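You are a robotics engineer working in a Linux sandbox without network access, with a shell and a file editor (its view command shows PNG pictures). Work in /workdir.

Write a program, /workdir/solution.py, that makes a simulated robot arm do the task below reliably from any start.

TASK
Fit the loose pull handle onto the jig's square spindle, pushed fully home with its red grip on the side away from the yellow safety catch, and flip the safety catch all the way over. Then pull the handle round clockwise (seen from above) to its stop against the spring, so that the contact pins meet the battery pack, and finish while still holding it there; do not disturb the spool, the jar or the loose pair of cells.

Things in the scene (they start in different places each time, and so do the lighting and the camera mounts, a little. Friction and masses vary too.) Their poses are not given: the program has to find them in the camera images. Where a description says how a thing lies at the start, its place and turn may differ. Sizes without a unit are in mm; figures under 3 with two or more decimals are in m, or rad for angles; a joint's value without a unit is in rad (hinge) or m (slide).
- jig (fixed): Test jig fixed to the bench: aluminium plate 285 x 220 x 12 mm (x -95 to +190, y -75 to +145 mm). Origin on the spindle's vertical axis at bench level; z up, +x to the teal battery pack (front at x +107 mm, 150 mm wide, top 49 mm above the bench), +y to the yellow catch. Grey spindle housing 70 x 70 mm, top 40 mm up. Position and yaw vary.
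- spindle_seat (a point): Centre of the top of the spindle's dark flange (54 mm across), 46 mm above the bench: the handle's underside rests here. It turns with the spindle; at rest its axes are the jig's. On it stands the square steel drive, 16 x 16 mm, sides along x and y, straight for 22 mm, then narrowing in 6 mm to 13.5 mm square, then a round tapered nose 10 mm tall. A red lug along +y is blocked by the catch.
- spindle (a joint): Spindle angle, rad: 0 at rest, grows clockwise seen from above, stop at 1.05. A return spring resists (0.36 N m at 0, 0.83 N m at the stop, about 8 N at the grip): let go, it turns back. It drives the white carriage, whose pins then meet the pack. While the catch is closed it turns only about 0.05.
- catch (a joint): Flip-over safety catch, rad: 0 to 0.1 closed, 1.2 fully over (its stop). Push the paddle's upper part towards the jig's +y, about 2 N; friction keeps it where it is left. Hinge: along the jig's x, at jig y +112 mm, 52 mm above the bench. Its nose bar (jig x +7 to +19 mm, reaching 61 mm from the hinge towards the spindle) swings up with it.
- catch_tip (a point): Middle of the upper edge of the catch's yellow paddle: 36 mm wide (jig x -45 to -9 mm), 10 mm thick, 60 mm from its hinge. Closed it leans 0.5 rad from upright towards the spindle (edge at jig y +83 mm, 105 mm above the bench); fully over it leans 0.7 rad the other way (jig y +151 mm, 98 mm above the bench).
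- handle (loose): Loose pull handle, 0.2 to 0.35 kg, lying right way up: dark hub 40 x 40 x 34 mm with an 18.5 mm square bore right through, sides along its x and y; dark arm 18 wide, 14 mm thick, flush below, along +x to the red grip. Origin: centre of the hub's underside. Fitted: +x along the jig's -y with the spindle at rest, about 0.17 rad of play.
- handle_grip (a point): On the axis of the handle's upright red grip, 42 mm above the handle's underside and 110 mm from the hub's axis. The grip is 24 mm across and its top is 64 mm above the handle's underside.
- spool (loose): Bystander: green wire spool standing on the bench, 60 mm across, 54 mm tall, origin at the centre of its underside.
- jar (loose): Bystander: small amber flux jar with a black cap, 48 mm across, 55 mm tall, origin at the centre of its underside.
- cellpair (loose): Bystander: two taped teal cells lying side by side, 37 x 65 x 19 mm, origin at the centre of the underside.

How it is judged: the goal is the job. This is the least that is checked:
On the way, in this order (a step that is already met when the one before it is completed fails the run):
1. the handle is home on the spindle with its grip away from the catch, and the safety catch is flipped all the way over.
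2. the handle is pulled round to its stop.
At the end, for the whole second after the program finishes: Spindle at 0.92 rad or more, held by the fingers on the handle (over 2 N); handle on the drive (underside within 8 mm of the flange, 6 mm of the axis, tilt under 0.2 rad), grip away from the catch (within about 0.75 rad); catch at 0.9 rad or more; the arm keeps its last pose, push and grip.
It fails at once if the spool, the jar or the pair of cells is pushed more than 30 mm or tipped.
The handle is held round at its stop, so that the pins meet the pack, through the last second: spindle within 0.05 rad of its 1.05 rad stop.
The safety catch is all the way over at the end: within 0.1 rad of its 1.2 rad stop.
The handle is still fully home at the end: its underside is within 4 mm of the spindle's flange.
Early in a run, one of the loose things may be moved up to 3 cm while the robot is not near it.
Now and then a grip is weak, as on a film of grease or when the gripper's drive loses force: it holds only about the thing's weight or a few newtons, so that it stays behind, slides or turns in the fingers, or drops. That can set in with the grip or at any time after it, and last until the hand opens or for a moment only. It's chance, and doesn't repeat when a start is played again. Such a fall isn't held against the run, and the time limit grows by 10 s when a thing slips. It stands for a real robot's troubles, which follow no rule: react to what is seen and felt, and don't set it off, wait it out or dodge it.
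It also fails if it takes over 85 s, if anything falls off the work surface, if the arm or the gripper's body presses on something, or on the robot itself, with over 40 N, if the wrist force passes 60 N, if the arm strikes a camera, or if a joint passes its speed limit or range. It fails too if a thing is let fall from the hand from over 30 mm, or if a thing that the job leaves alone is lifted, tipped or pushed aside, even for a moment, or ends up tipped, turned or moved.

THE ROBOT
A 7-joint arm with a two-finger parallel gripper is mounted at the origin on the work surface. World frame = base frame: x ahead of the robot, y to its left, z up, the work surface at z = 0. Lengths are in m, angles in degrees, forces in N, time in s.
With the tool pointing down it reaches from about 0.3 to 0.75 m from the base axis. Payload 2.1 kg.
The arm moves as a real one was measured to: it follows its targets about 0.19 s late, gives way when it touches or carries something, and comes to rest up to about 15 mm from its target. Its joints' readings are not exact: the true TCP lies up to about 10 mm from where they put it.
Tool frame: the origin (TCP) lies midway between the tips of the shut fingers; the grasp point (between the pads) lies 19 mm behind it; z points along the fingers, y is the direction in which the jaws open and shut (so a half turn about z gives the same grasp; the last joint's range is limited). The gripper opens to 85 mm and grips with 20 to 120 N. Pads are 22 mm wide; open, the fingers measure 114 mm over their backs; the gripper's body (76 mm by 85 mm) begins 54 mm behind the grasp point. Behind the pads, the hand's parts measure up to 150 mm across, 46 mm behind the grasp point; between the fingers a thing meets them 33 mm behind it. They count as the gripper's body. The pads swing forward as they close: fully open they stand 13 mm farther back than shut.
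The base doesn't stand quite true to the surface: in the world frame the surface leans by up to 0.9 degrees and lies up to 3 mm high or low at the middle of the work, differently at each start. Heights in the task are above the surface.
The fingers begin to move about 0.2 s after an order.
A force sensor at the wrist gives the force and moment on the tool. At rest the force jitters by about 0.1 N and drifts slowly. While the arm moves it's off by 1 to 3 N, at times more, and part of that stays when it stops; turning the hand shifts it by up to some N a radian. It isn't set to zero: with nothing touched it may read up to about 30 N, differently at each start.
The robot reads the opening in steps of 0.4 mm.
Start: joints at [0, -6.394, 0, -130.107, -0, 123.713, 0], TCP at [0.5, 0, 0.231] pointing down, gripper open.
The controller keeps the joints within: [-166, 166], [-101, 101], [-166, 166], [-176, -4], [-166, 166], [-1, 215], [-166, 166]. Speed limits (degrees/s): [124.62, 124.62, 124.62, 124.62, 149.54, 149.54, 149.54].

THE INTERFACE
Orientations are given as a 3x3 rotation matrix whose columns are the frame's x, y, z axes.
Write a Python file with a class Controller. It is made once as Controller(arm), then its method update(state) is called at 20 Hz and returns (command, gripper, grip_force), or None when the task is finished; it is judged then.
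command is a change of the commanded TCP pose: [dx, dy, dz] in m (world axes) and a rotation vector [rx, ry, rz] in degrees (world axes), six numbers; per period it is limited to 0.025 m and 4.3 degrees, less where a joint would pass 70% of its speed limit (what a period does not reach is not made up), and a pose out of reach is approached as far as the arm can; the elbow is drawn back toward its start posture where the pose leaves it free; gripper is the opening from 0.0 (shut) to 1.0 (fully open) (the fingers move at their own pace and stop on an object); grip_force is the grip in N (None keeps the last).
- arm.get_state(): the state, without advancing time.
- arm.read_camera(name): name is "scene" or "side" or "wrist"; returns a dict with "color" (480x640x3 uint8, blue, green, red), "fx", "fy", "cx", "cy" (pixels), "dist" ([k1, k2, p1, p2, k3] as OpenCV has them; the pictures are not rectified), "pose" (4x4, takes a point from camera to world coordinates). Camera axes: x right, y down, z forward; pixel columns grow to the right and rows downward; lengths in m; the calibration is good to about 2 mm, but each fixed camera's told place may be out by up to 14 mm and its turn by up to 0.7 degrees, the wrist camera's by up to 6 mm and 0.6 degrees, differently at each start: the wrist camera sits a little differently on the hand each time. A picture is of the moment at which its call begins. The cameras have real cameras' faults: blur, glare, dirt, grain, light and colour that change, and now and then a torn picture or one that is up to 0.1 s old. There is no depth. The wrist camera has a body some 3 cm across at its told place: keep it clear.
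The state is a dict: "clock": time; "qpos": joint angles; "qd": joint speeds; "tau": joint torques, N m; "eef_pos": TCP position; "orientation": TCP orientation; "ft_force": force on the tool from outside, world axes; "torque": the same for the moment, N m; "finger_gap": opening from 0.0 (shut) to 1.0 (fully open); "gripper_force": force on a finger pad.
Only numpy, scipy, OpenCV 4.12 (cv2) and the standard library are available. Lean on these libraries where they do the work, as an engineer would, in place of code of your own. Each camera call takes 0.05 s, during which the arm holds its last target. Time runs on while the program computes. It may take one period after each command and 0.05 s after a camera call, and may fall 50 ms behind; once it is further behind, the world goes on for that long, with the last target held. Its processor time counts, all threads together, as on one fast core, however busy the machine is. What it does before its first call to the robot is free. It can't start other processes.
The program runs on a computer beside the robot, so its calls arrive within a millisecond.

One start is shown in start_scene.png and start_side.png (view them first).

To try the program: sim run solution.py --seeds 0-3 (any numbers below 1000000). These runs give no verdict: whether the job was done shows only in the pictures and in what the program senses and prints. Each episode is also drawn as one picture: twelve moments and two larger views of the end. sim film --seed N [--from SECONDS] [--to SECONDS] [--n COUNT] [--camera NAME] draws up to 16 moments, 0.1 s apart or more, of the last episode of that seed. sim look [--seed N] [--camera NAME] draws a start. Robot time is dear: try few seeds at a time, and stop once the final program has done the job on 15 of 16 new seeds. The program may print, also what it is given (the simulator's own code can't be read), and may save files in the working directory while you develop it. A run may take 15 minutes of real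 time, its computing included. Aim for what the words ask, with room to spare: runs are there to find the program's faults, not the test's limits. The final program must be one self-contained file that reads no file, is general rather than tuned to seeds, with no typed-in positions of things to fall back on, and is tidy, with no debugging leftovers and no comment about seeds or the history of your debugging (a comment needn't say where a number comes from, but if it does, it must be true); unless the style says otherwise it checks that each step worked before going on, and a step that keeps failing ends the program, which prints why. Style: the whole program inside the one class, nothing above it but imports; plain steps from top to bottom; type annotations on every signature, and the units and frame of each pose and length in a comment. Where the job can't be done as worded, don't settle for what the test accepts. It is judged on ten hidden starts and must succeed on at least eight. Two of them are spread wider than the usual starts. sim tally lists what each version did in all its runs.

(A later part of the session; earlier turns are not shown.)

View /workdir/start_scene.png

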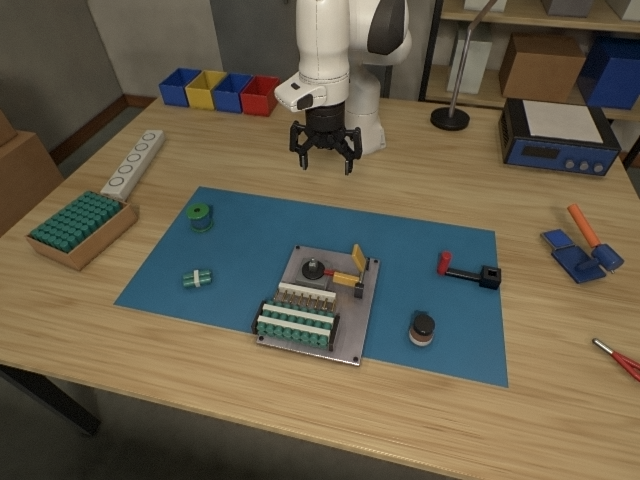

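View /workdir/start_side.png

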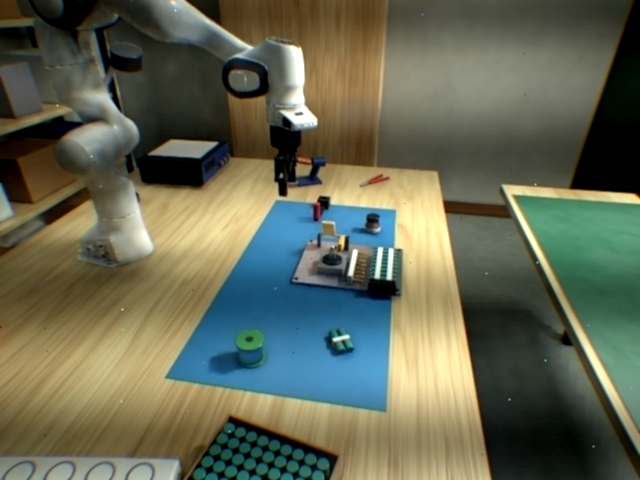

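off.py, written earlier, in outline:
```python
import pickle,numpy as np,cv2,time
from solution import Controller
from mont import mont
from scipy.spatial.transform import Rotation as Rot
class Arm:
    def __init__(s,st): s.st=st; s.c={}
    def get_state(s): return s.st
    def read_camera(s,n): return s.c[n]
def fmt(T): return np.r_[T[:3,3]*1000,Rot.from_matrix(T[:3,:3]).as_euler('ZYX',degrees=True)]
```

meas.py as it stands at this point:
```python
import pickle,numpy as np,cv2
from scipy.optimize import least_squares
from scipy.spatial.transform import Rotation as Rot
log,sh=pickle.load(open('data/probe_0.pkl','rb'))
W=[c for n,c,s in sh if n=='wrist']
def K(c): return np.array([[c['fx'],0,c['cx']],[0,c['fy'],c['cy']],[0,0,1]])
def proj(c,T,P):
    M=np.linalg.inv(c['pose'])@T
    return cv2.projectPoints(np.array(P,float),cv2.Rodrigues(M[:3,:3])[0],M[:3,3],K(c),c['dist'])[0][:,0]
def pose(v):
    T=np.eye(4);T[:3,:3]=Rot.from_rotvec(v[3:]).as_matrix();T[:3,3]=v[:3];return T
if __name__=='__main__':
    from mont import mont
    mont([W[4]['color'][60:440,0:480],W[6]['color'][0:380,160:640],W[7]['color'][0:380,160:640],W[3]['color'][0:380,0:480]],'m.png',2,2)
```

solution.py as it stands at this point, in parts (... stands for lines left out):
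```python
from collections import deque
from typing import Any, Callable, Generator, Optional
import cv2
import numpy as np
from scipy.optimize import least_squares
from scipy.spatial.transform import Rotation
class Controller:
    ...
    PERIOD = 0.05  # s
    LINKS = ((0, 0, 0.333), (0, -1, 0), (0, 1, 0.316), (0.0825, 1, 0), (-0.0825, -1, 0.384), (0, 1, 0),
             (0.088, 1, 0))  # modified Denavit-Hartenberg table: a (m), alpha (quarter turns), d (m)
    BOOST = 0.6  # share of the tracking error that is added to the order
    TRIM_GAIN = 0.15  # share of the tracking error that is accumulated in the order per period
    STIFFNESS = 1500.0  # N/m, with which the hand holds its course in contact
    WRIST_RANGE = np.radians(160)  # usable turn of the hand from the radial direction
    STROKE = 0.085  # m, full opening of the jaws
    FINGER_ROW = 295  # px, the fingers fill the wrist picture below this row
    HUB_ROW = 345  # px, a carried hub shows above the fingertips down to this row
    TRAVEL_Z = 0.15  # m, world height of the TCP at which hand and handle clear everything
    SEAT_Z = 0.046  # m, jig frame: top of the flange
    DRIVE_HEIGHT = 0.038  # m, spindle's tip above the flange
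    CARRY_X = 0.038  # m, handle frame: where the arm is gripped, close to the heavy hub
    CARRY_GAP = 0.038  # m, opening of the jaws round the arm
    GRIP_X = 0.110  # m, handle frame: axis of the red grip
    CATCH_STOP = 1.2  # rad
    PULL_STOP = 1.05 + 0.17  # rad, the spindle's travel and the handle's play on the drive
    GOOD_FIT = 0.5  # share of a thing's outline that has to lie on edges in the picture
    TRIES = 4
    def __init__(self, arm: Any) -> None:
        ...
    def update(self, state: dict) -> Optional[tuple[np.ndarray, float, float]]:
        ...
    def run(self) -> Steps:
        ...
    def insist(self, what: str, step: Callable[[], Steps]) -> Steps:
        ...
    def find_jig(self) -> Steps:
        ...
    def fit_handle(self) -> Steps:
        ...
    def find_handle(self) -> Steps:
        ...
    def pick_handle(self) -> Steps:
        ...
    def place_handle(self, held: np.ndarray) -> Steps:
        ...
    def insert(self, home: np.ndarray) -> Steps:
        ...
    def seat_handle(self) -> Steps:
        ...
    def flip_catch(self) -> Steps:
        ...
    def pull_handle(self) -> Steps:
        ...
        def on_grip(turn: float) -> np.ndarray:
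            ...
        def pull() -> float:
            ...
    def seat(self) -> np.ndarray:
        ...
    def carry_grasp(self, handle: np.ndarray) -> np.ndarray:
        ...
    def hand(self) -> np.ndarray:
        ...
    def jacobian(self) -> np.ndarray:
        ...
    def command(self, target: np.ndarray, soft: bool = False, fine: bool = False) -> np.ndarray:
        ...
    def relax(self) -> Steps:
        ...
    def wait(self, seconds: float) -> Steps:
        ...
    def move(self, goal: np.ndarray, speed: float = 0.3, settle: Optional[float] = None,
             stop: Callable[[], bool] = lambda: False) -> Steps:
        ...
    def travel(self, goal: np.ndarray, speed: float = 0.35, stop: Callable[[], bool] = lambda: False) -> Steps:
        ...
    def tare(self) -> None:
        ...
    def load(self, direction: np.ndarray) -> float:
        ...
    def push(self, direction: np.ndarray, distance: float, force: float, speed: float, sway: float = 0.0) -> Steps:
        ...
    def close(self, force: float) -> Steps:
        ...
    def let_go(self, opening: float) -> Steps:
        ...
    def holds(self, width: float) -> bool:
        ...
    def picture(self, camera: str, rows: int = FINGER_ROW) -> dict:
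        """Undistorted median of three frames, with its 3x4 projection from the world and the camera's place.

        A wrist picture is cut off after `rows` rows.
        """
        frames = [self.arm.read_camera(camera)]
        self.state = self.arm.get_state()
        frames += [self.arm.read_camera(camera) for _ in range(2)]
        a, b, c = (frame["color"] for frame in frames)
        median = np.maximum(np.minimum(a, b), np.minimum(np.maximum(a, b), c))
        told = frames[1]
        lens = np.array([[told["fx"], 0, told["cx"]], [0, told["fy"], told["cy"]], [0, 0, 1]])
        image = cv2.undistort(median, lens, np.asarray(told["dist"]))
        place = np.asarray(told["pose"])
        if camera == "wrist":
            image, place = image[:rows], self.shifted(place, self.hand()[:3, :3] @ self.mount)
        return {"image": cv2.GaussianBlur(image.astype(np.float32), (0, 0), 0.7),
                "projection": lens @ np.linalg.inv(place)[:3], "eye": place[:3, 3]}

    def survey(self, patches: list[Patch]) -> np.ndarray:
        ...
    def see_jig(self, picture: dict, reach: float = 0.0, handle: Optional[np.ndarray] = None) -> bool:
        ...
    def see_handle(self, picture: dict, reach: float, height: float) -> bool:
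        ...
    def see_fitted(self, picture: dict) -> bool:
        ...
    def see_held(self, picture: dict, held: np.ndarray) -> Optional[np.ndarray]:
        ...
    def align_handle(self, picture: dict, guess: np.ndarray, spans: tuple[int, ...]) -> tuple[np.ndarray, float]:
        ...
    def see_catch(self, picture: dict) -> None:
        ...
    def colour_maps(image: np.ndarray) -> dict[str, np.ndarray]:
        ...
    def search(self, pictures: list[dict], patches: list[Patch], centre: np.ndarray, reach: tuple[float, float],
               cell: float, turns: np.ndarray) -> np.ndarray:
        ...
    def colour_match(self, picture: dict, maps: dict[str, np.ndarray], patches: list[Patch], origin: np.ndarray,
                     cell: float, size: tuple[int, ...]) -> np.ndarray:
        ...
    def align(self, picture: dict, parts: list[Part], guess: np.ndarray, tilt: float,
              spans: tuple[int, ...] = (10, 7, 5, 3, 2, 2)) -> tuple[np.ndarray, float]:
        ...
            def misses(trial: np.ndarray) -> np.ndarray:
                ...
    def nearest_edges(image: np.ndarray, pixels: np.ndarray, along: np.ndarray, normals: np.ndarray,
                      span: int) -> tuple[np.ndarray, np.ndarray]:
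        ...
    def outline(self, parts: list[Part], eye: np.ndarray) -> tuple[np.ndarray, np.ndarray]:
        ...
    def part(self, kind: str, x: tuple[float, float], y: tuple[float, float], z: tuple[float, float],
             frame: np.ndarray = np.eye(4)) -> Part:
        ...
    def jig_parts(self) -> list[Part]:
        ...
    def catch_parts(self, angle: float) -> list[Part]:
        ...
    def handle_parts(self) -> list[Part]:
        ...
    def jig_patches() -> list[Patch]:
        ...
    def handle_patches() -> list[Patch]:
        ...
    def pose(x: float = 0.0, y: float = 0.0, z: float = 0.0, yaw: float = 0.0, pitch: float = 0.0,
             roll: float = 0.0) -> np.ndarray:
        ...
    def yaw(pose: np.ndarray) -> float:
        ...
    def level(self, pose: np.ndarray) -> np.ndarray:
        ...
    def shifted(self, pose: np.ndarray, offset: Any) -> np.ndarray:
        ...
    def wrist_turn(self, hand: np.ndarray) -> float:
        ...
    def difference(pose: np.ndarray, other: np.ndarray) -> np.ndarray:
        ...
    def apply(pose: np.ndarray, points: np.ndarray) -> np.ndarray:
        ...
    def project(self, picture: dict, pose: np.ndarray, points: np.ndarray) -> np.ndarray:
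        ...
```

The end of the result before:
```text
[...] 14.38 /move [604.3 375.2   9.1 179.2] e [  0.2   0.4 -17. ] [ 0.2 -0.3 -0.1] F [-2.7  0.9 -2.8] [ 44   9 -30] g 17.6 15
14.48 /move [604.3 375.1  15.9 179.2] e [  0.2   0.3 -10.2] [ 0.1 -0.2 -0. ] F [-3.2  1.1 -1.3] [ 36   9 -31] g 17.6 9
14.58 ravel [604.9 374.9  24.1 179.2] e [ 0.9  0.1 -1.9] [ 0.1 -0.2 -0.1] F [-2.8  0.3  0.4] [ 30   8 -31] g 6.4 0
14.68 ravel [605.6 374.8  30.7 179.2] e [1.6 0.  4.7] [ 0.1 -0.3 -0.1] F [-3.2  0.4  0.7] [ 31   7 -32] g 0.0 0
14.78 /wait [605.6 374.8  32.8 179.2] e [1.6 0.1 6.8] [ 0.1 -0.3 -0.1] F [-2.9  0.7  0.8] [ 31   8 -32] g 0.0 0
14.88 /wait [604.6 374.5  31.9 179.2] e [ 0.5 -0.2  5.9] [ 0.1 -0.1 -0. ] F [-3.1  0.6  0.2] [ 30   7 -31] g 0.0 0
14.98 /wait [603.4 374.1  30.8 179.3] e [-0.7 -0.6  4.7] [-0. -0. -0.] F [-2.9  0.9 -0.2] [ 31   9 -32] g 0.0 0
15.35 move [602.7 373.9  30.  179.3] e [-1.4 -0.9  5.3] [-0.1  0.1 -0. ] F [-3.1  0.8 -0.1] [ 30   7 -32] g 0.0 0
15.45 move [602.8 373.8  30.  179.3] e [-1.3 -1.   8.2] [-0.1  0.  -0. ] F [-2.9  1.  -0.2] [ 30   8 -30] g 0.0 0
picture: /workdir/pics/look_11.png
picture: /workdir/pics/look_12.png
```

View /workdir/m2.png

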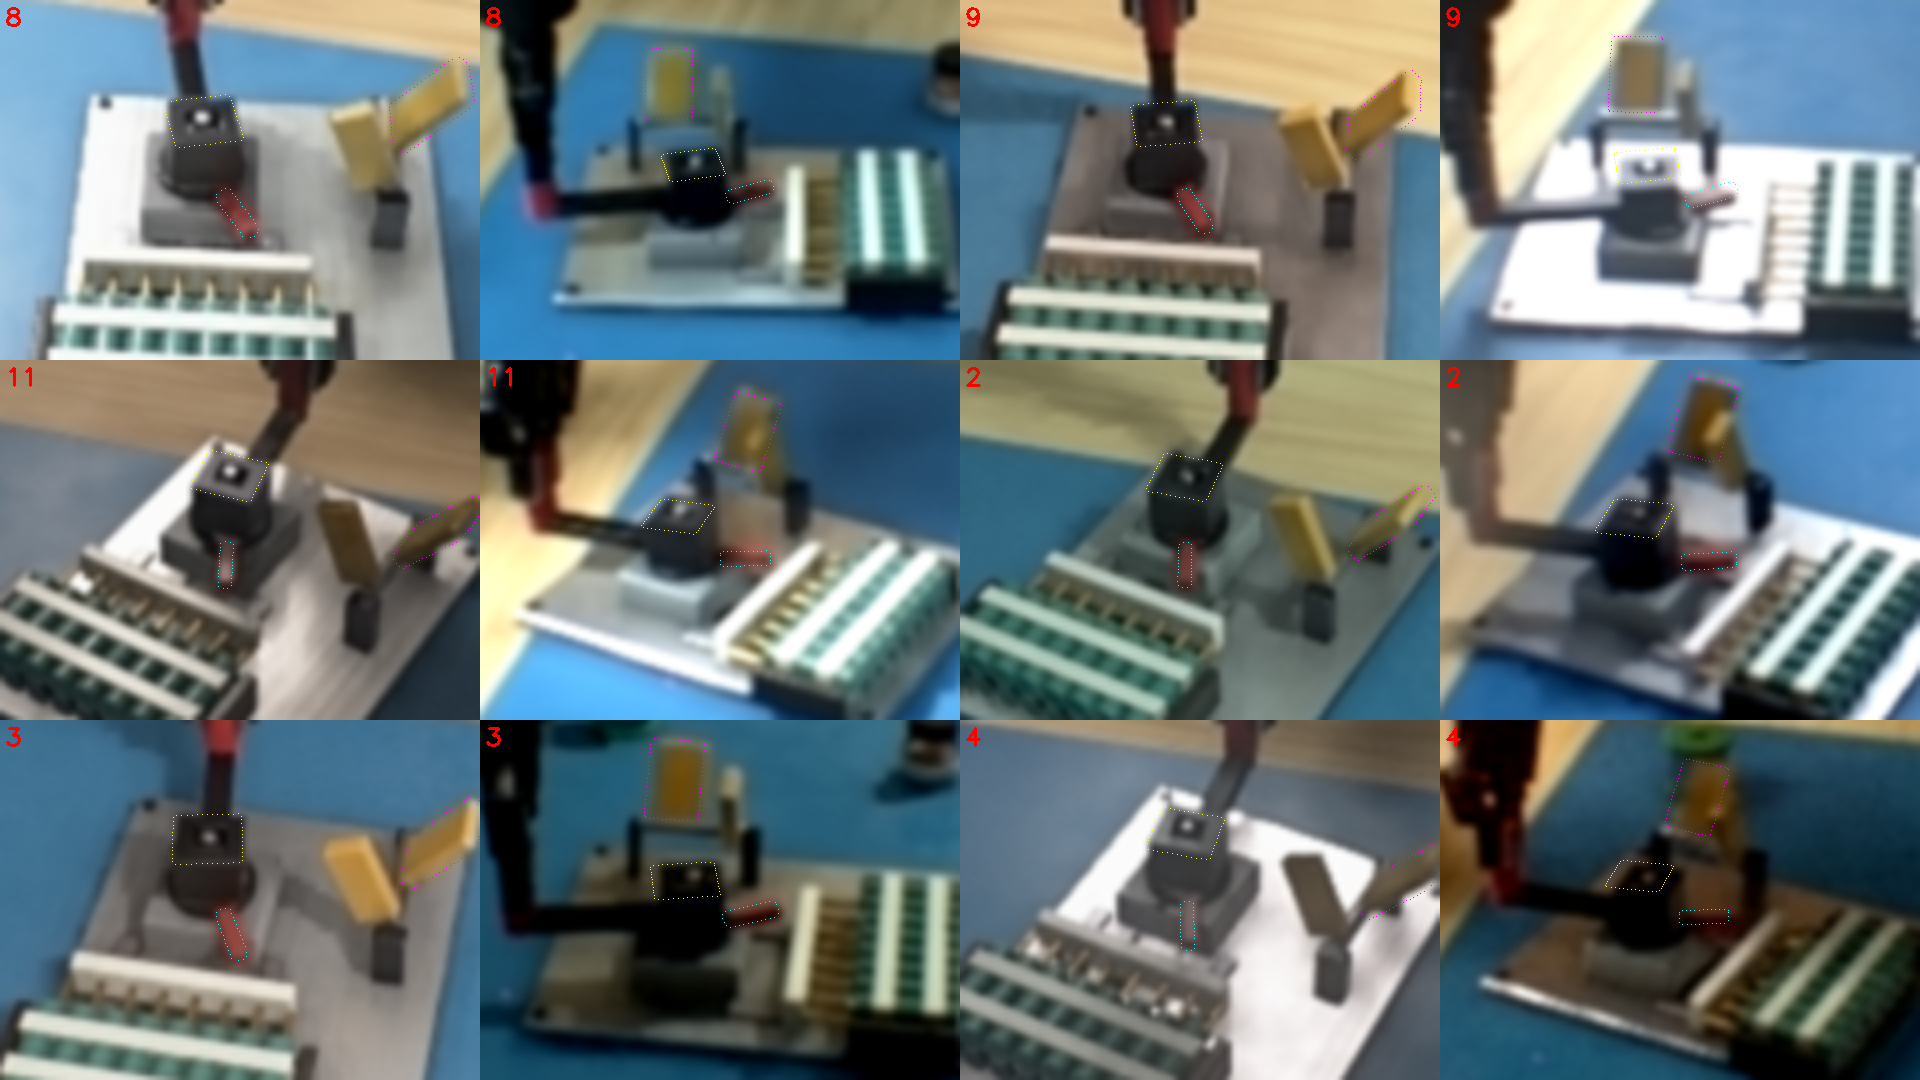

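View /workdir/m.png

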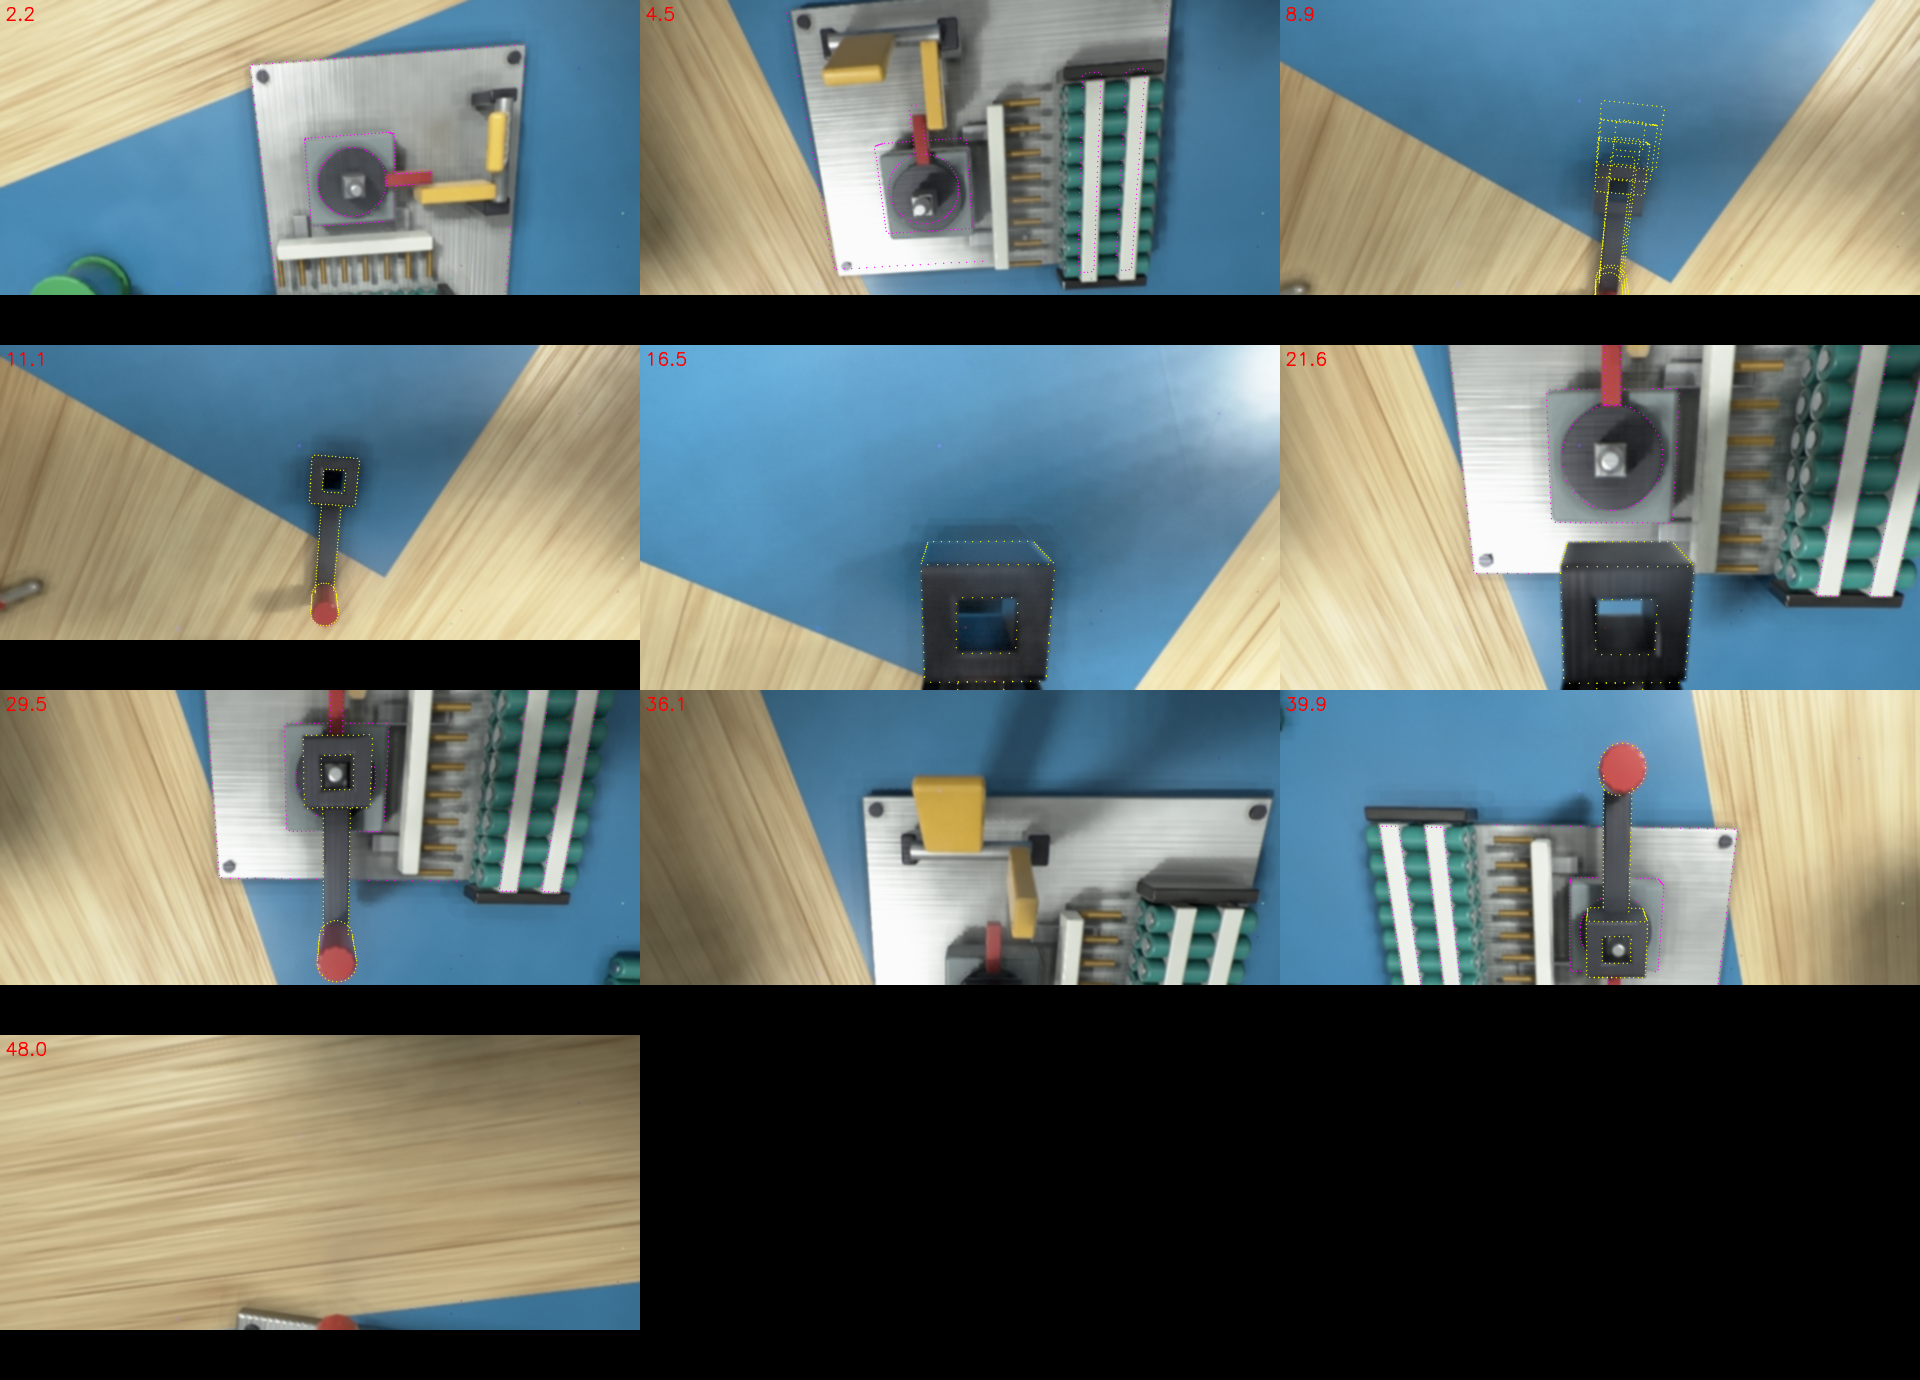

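```bash
cd /workdir; mkdir -p bank; cp pics/look_11.png bank/10_scene.png; cp pics/look_12.png bank/10_side.png
for s in $(seq 100 123); do for c in scene side; do f=$(sim look --seed $s --camera $c | awk '{print $2}'); mv $f bank/${s}_$c.png; done; done
cat > bias.py <<'E'
import sys,glob
from off import *
for n in sys.argv[1:]:
    log,pics,fits=pickle.load(open(glob.glob('data/run_s%s_*.pkl'%n)[0],'rb'));C=Controller(Arm(log[0][0]))
    I=[k for k,l in enumerate(log) if 'place_handle' in l[3] and l[3].endswith('push')];I=[k for m,k in enumerate(I) if k-I[0]==m]
    F=np.array([np.r_[log[k][0]['ft_force'],log[k][0]['torque']*100] for k in I]);F-=F[5:20].mean(0);E=[]
    for k in I: C.state=log[k][0];E.append((np.linalg.inv(log[k][1])@C.hand())[:3,3]*1000)
    R=C.hand()[:3,:3];E=np.array(E);print(n,len(I),'err',E[-20:-8,:2].mean(0),E[-3:,:2].mean(0),'F',F[-16:-8,:3].mean(0)@R,F[-16:-8,3:].mean(0)@R,'end',F[-1,:3]@R,F[-1,3:]@R)
E
python3 bias.py 1 2 3 4 5 6 7 8 9 11
```

```text
1 56 err [-0.8  0.2] [-1.4  1.2] F [-0.1  0.   0.1] [-1.  -1.6 -0.1] end [-1.  -2.3 10.5] [-81.4  47.9   8.4]
2 49 err [-0.8  0.1] [-1.8 -0.2] F [-1.4  0.1 -0.1] [-0.4 49.7 -1.2] end [-2.2 -0.1  1.2] [-13.1  70.1   0.9]
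3 55 err [-1.5  0.2] [-2.4  0.3] F [-1.8  0.4  4.2] [-0.2 77.  -3.5] end [-4.3  0.   8.5] [-21.  161.1  -2.5]
4 57 err [-1.3  0.2] [-2.1  0.3] F [-0.5 -0.6 -0.3] [-4.8 15.1  2.5] end [-0.7 -3.6  9. ] [-92.1  38.4  17.1]
5 50 err [-0.8 -0.1] [-1.3 -0.6] F [-0.3 -0.3  0.2] [-8.1  4.7  1.4] end [-0.3 -1.6  4.7] [-62.6  23.6  10.1]
6 60 err [-0.2  0.3] [-0.2  0.3] F [-0.2  0.2  0.2] [ 8.1 -1.3  1.1] end [-0.4  2.5  8.8] [102.8 -15.9  10.4]
7 56 err [-2.1 -0.2] [-2.4  0.1] F [-1.5 -0.3  0. ] [-2.3 43.2 -0.1] end [-2.1 -2.6  8.9] [-90.9  84.8  10.2]
8 57 err [-0.9 -0.5] [-1.5 -0. ] F [-0.8  0.2  1.5] [-7.7 23.5  0.3] end [-2.5 -3.6 11.8] [-120.1   92.3   15.3]
9 55 err [ 0.  -0.1] [-0.1  0.5] F [-0.4 -0.2  0. ] [-1.5 12.4 -0.1] end [-1.2 -2.9 11.3] [-98.5  60.1   9.4]
11 42 err [0.3 0. ] [-0.7  0.6] F [-0.2 -0.2 -0. ] [-2.3 -0.2 -0.3] end [-0.1 -3.4 10.7] [-106.8   35.5   13. ]
```

```bash
cd /workdir; cat > hub.py <<'E'
import sys,glob
from off import *
ims=[]
for n,short in [('2',5),('3',3.8),('5',3.5),('8',2.1),('9',5.1),('11',5.9)]:
    log,pics,fits=pickle.load(open(glob.glob('data/run_s%s_*.pkl'%n)[0],'rb'));C=Controller(Arm(log[0][0]))
    i,parts,g,r=[f for f in fits if len(f[1])<7 and f[3][0][2,3]>.1][0];p=pics[i];T=r[0]
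    # rectify the hub's top face, 10 px per mm
    H=(p['projection']@T)@np.array([[0,1e-4,-.027],[-1e-4,0,.027],[0,0,.034],[0,0,1]])
    im=cv2.warpPerspective(p['image'],H,(540,540),flags=cv2.INTER_CUBIC|cv2.WARP_INVERSE_MAP);im=(255*(im/255.)**.6).astype(np.uint8)
    for h in(200,92): cv2.rectangle(im,(270-h,270-h),(270+h,270+h),(0,0,255))
    ims.append(im)
mont(ims,'m.png',3)
E
python3 hub.py
cat > bank.py <<'E'
import sys,glob
from off import *
log,sh=pickle.load(open('data/probe_0.pkl','rb'));A=Arm(sh[0][2]);C=Controller(A);ims=[]
turns=np.radians(np.arange(-180,180,10))
for f in sorted(glob.glob('bank/*_scene.png')):
    A.c['scene']=dict(sh[0][1],color=cv2.imread(f));A.c['side']=dict(sh[1][1],color=cv2.imread(f.replace('scene','side')))
    C.jig=J=C.survey(C.jig_patches());H=C.survey_handle() if hasattr(C,'survey_handle') else C.survey(C.handle_patches())
    print(f,fmt(J)[[0,1,3]],fmt(H)[[0,1,3]])
    ims.append(draw(C,C.picture('scene'),[(J,C.jig_parts()[:3],(255,0,255)),(H,C.handle_parts(),(0,255,255))])[160:410,90:590])
mont(ims,'m2.png',4)
E
python3 bank.py
```

View /workdir/m.png

View /workdir/m2.png

```text
bank/100_scene.png [ 618. -110.  -10.] [ 534.  340. -110.]
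bank/101_scene.png [528.  10.   0.] [ 582. -242.  120.]
bank/102_scene.png [528. 106. -10.] [ 420. -314.    0.]
bank/103_scene.png [486. -50.  10.] [ 510.  166. -180.]
bank/104_scene.png [618.  70. -10.] [498. 346. 120.]
bank/105_scene.png [522.  94.   0.] [ 456. -374.   50.]
bank/106_scene.png [462. -68.   0.] [582. 226. 110.]
bank/107_scene.png [ 444. -110.    0.] [ 438. -356.   10.]
bank/108_scene.png [510. 100. -10.] [ 492. -218.   50.]
bank/109_scene.png [606.  -8. -10.] [462. 340.  80.]
bank/10_scene.png [ 576. -128.  -10.] [ 690. -128.  160.]
bank/110_scene.png [678. -44.   0.] [504. 376. 100.]
bank/111_scene.png [576. -92.   0.] [468. 292. -90.]
bank/112_scene.png [510.  82. -20.] [420. 346. -20.]
bank/113_scene.png [ 588. -116.    0.] [768. -44. -80.]
bank/114_scene.png [606. -68.  10.] [ 570.  226. -160.]
bank/115_scene.png [666. -56.  10.] [ 468. -284. -180.]
bank/116_scene.png [582.  16.  10.] [ 456. -248.   80.]
bank/117_scene.png [630. -56. -10.] [ 462. -248. -180.]
bank/118_scene.png [588. -14. -10.] [ 510. -164. -100.]
bank/119_scene.png [480. -80. -10.] [516. 364. 100.]
bank/120_scene.png [444.  76.   0.] [420. 442. -50.]
bank/121_scene.png [504.  22.   0.] [ 570. -290. -170.]
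bank/122_scene.png [630.  58. -10.] [534. 382. 170.]
bank/123_scene.png [588.  52. -10.] [ 600. -278.  140.]
```

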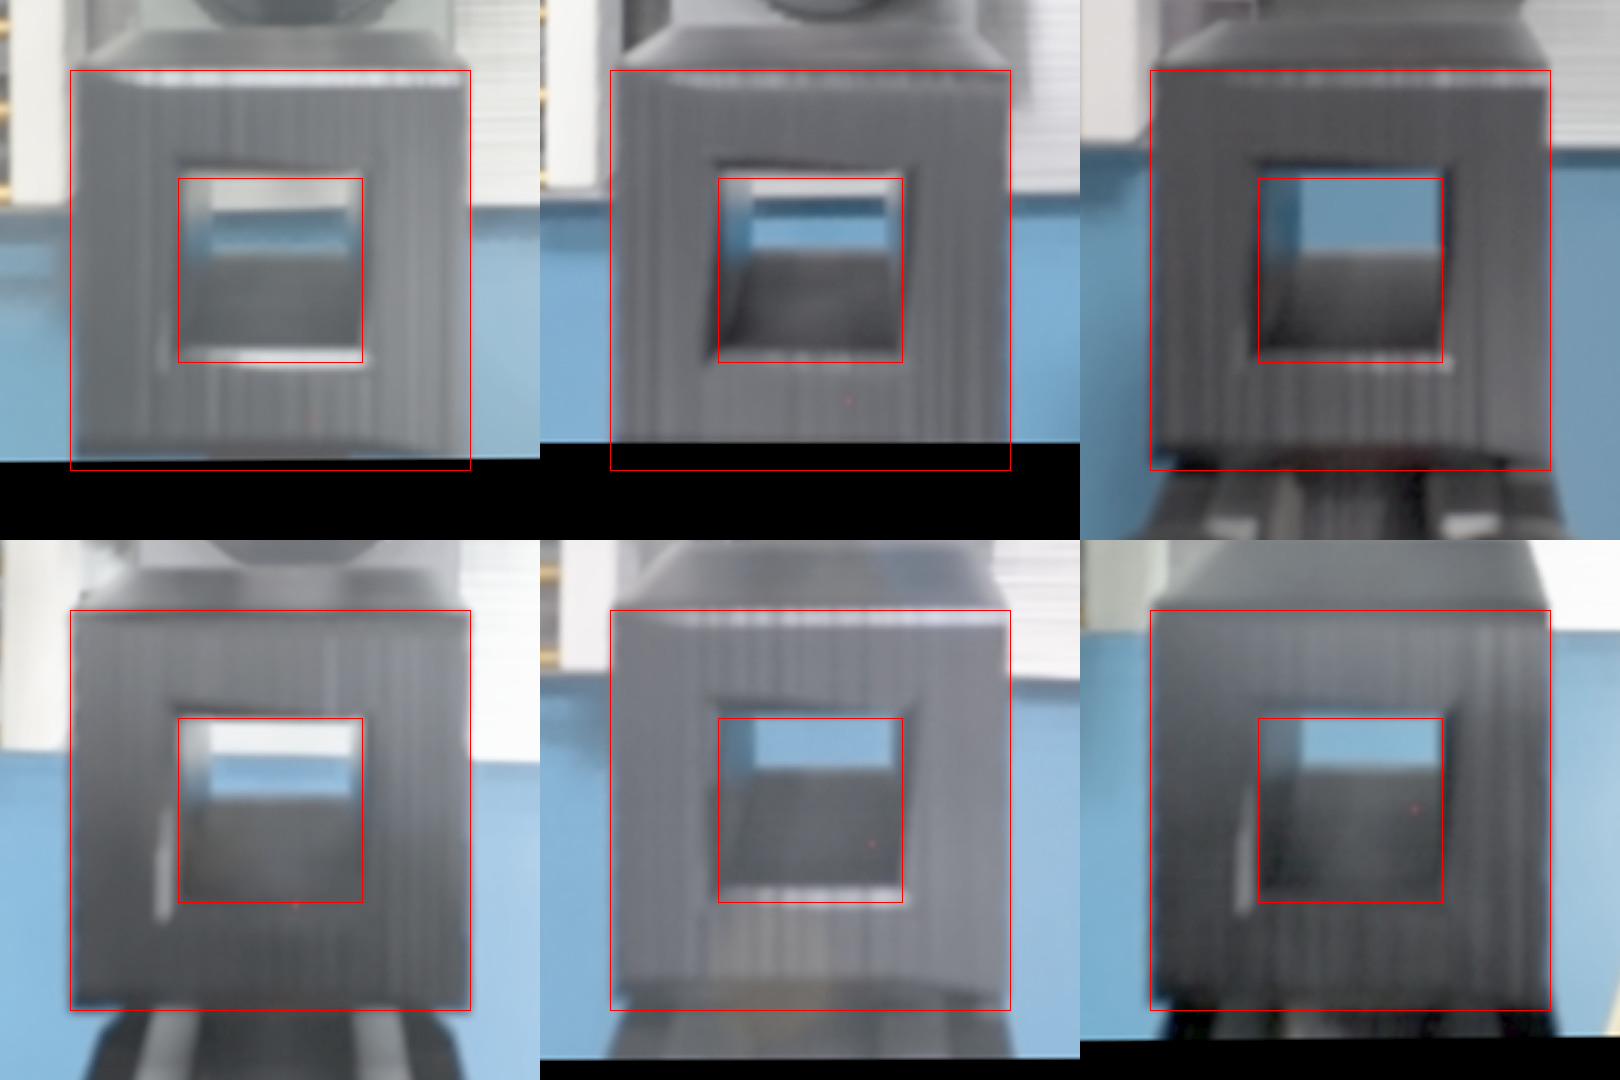

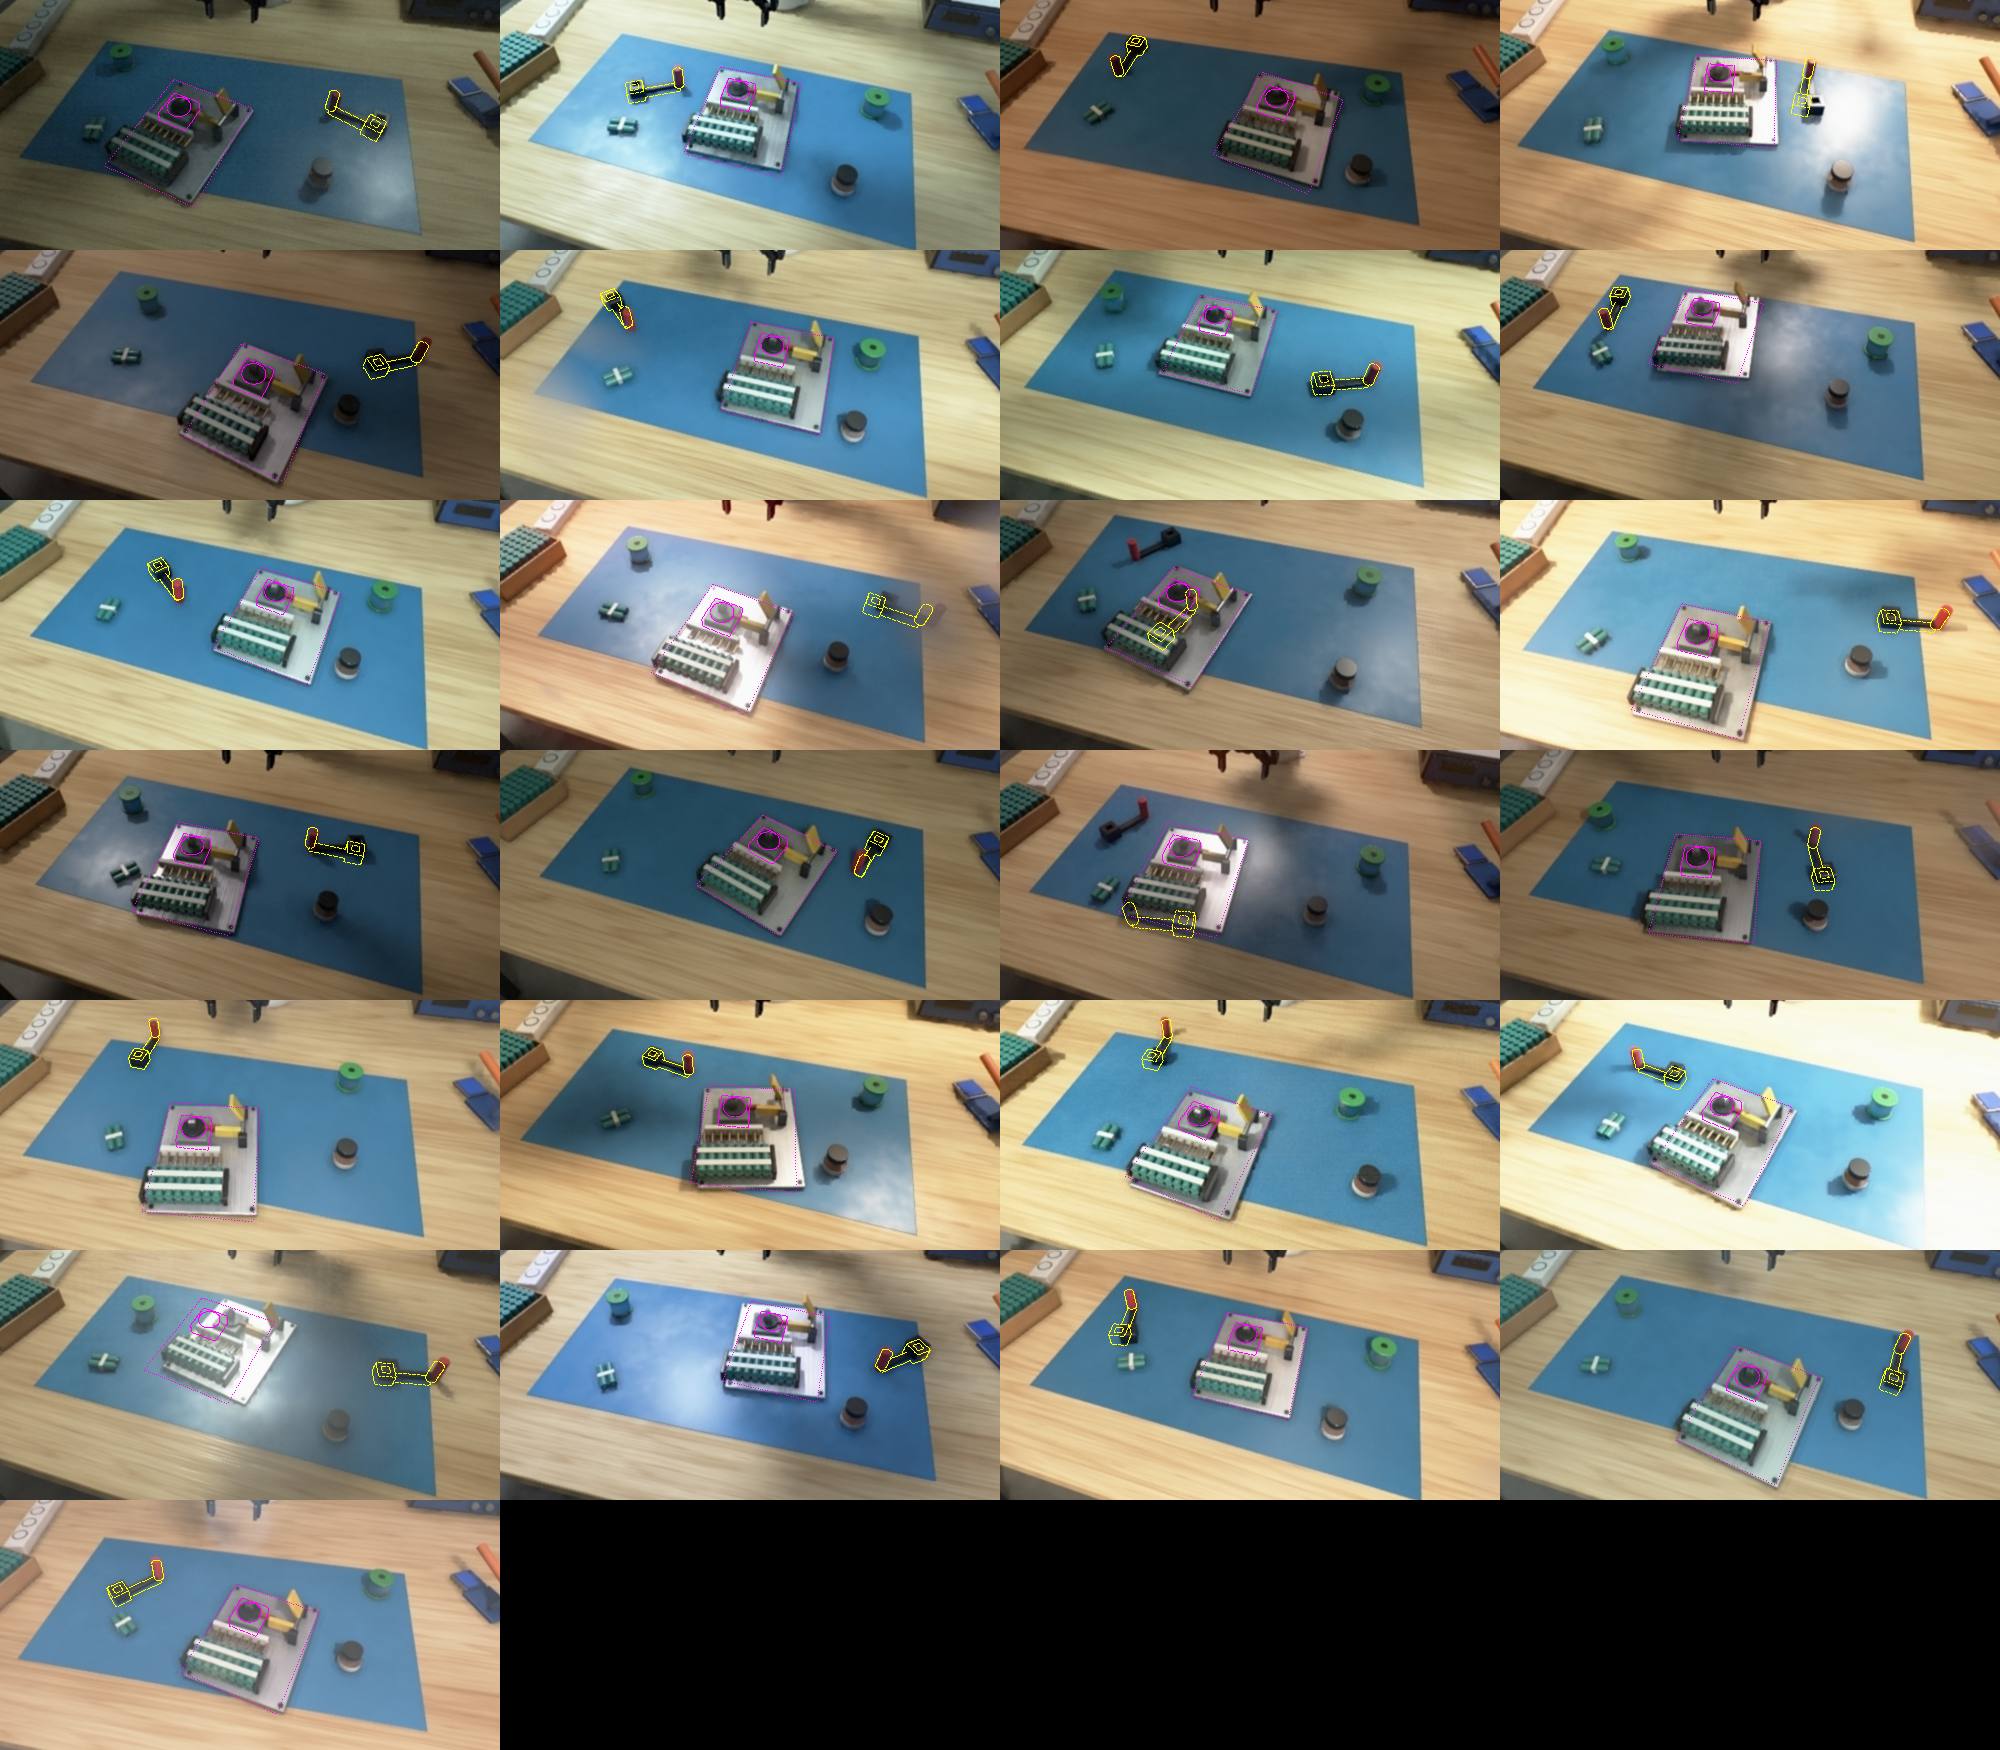

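```bash
cd /workdir; cat > margin.py <<'E'
import sys,glob
from off import *
log,sh=pickle.load(open('data/probe_0.pkl','rb'));A=Arm(sh[0][2]);C=Controller(A)
turns=np.radians(np.arange(-180,180,10));size=(94,167);R=[]
for f in sorted(glob.glob('bank/*_scene.png')):
    A.c['scene']=dict(sh[0][1],color=cv2.imread(f));A.c['side']=dict(sh[1][1],color=cv2.imread(f.replace('scene','side')))
    J=C.survey(C.jig_patches());P=[C.picture('scene'),C.picture('side')];M=[C.colour_maps(p['image']) for p in P]
    S=np.array([[[C.colour_match(p,m,[pa],C.pose(.24,-.5,0,t),.006,size) for t in turns] for pa in C.handle_patches()] for p,m in zip(P,M)]);R.append((f,J,S.astype(np.float16)))
pickle.dump(R,open('margin.pkl','wb'))
E
python3 margin.py; cat > margin2.py <<'E'
from off import *
R=pickle.load(open('margin.pkl','rb'));X,Y=np.meshgrid(.24+np.arange(94)*.006,-.5+np.arange(167)*.006)
for w,ws,ex in[((1,1,1),1,0),((1,1,1),1,1),((2,1,1),1,1),((3,1,1),1,1),((2,1,1),.5,1),((2,1,1),0,1),((2,1,1),.5,0)]:
    out=[]
    for f,J,S in R:
        S=np.tensordot(S.astype(np.float32),np.array(w,np.float32)/sum(w),(1,0));T=(S[0]+ws*np.array([cv2.dilate(s,np.ones((11,11))) for s in S[1]])).max(0)/(1+ws)
        c=Controller.apply(J,np.array([.047,.035,0]))
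        if ex: T[np.hypot(X-c[0],Y-c[1])<.15]=0
        k=T.argmax();p=T.flat[k];T[np.hypot(X-X.flat[k],Y-Y.flat[k])<.2]=0;out.append((p-T.max())*100)
    print(w,ws,ex,np.sort(out)[:8],np.median(out))
E
python3 margin2.py
```

```text
(1, 1, 1) 1 0 [ 0.9  2.6  4.3  7.6 10.6 10.9 11.5 13.8] 18.595377
(1, 1, 1) 1 1 [ 2.1  2.3  6.3 10.6 10.9 11.5 13.2 13.8] 19.433594
(2, 1, 1) 1 1 [ 0.4  2.1  6.8  8.9 10.6 10.6 13.3 15.5] 16.925049
(3, 1, 1) 1 1 [ 0.2  1.6  1.7  5.7  8.5  9.2  9.2 11.8] 15.255126
(2, 1, 1) 0.5 1 [ 7.   8.6  9.3 11.6 11.7 11.9 16.2 16.9] 18.664555
(2, 1, 1) 0 1 [ 2.   4.2 13.3 14.3 15.2 15.4 16.  16.4] 20.518494
(2, 1, 1) 0.5 0 [ 0.4  2.5  5.6  9.3 11.2 11.9 16.2 16.9] 18.664555
```

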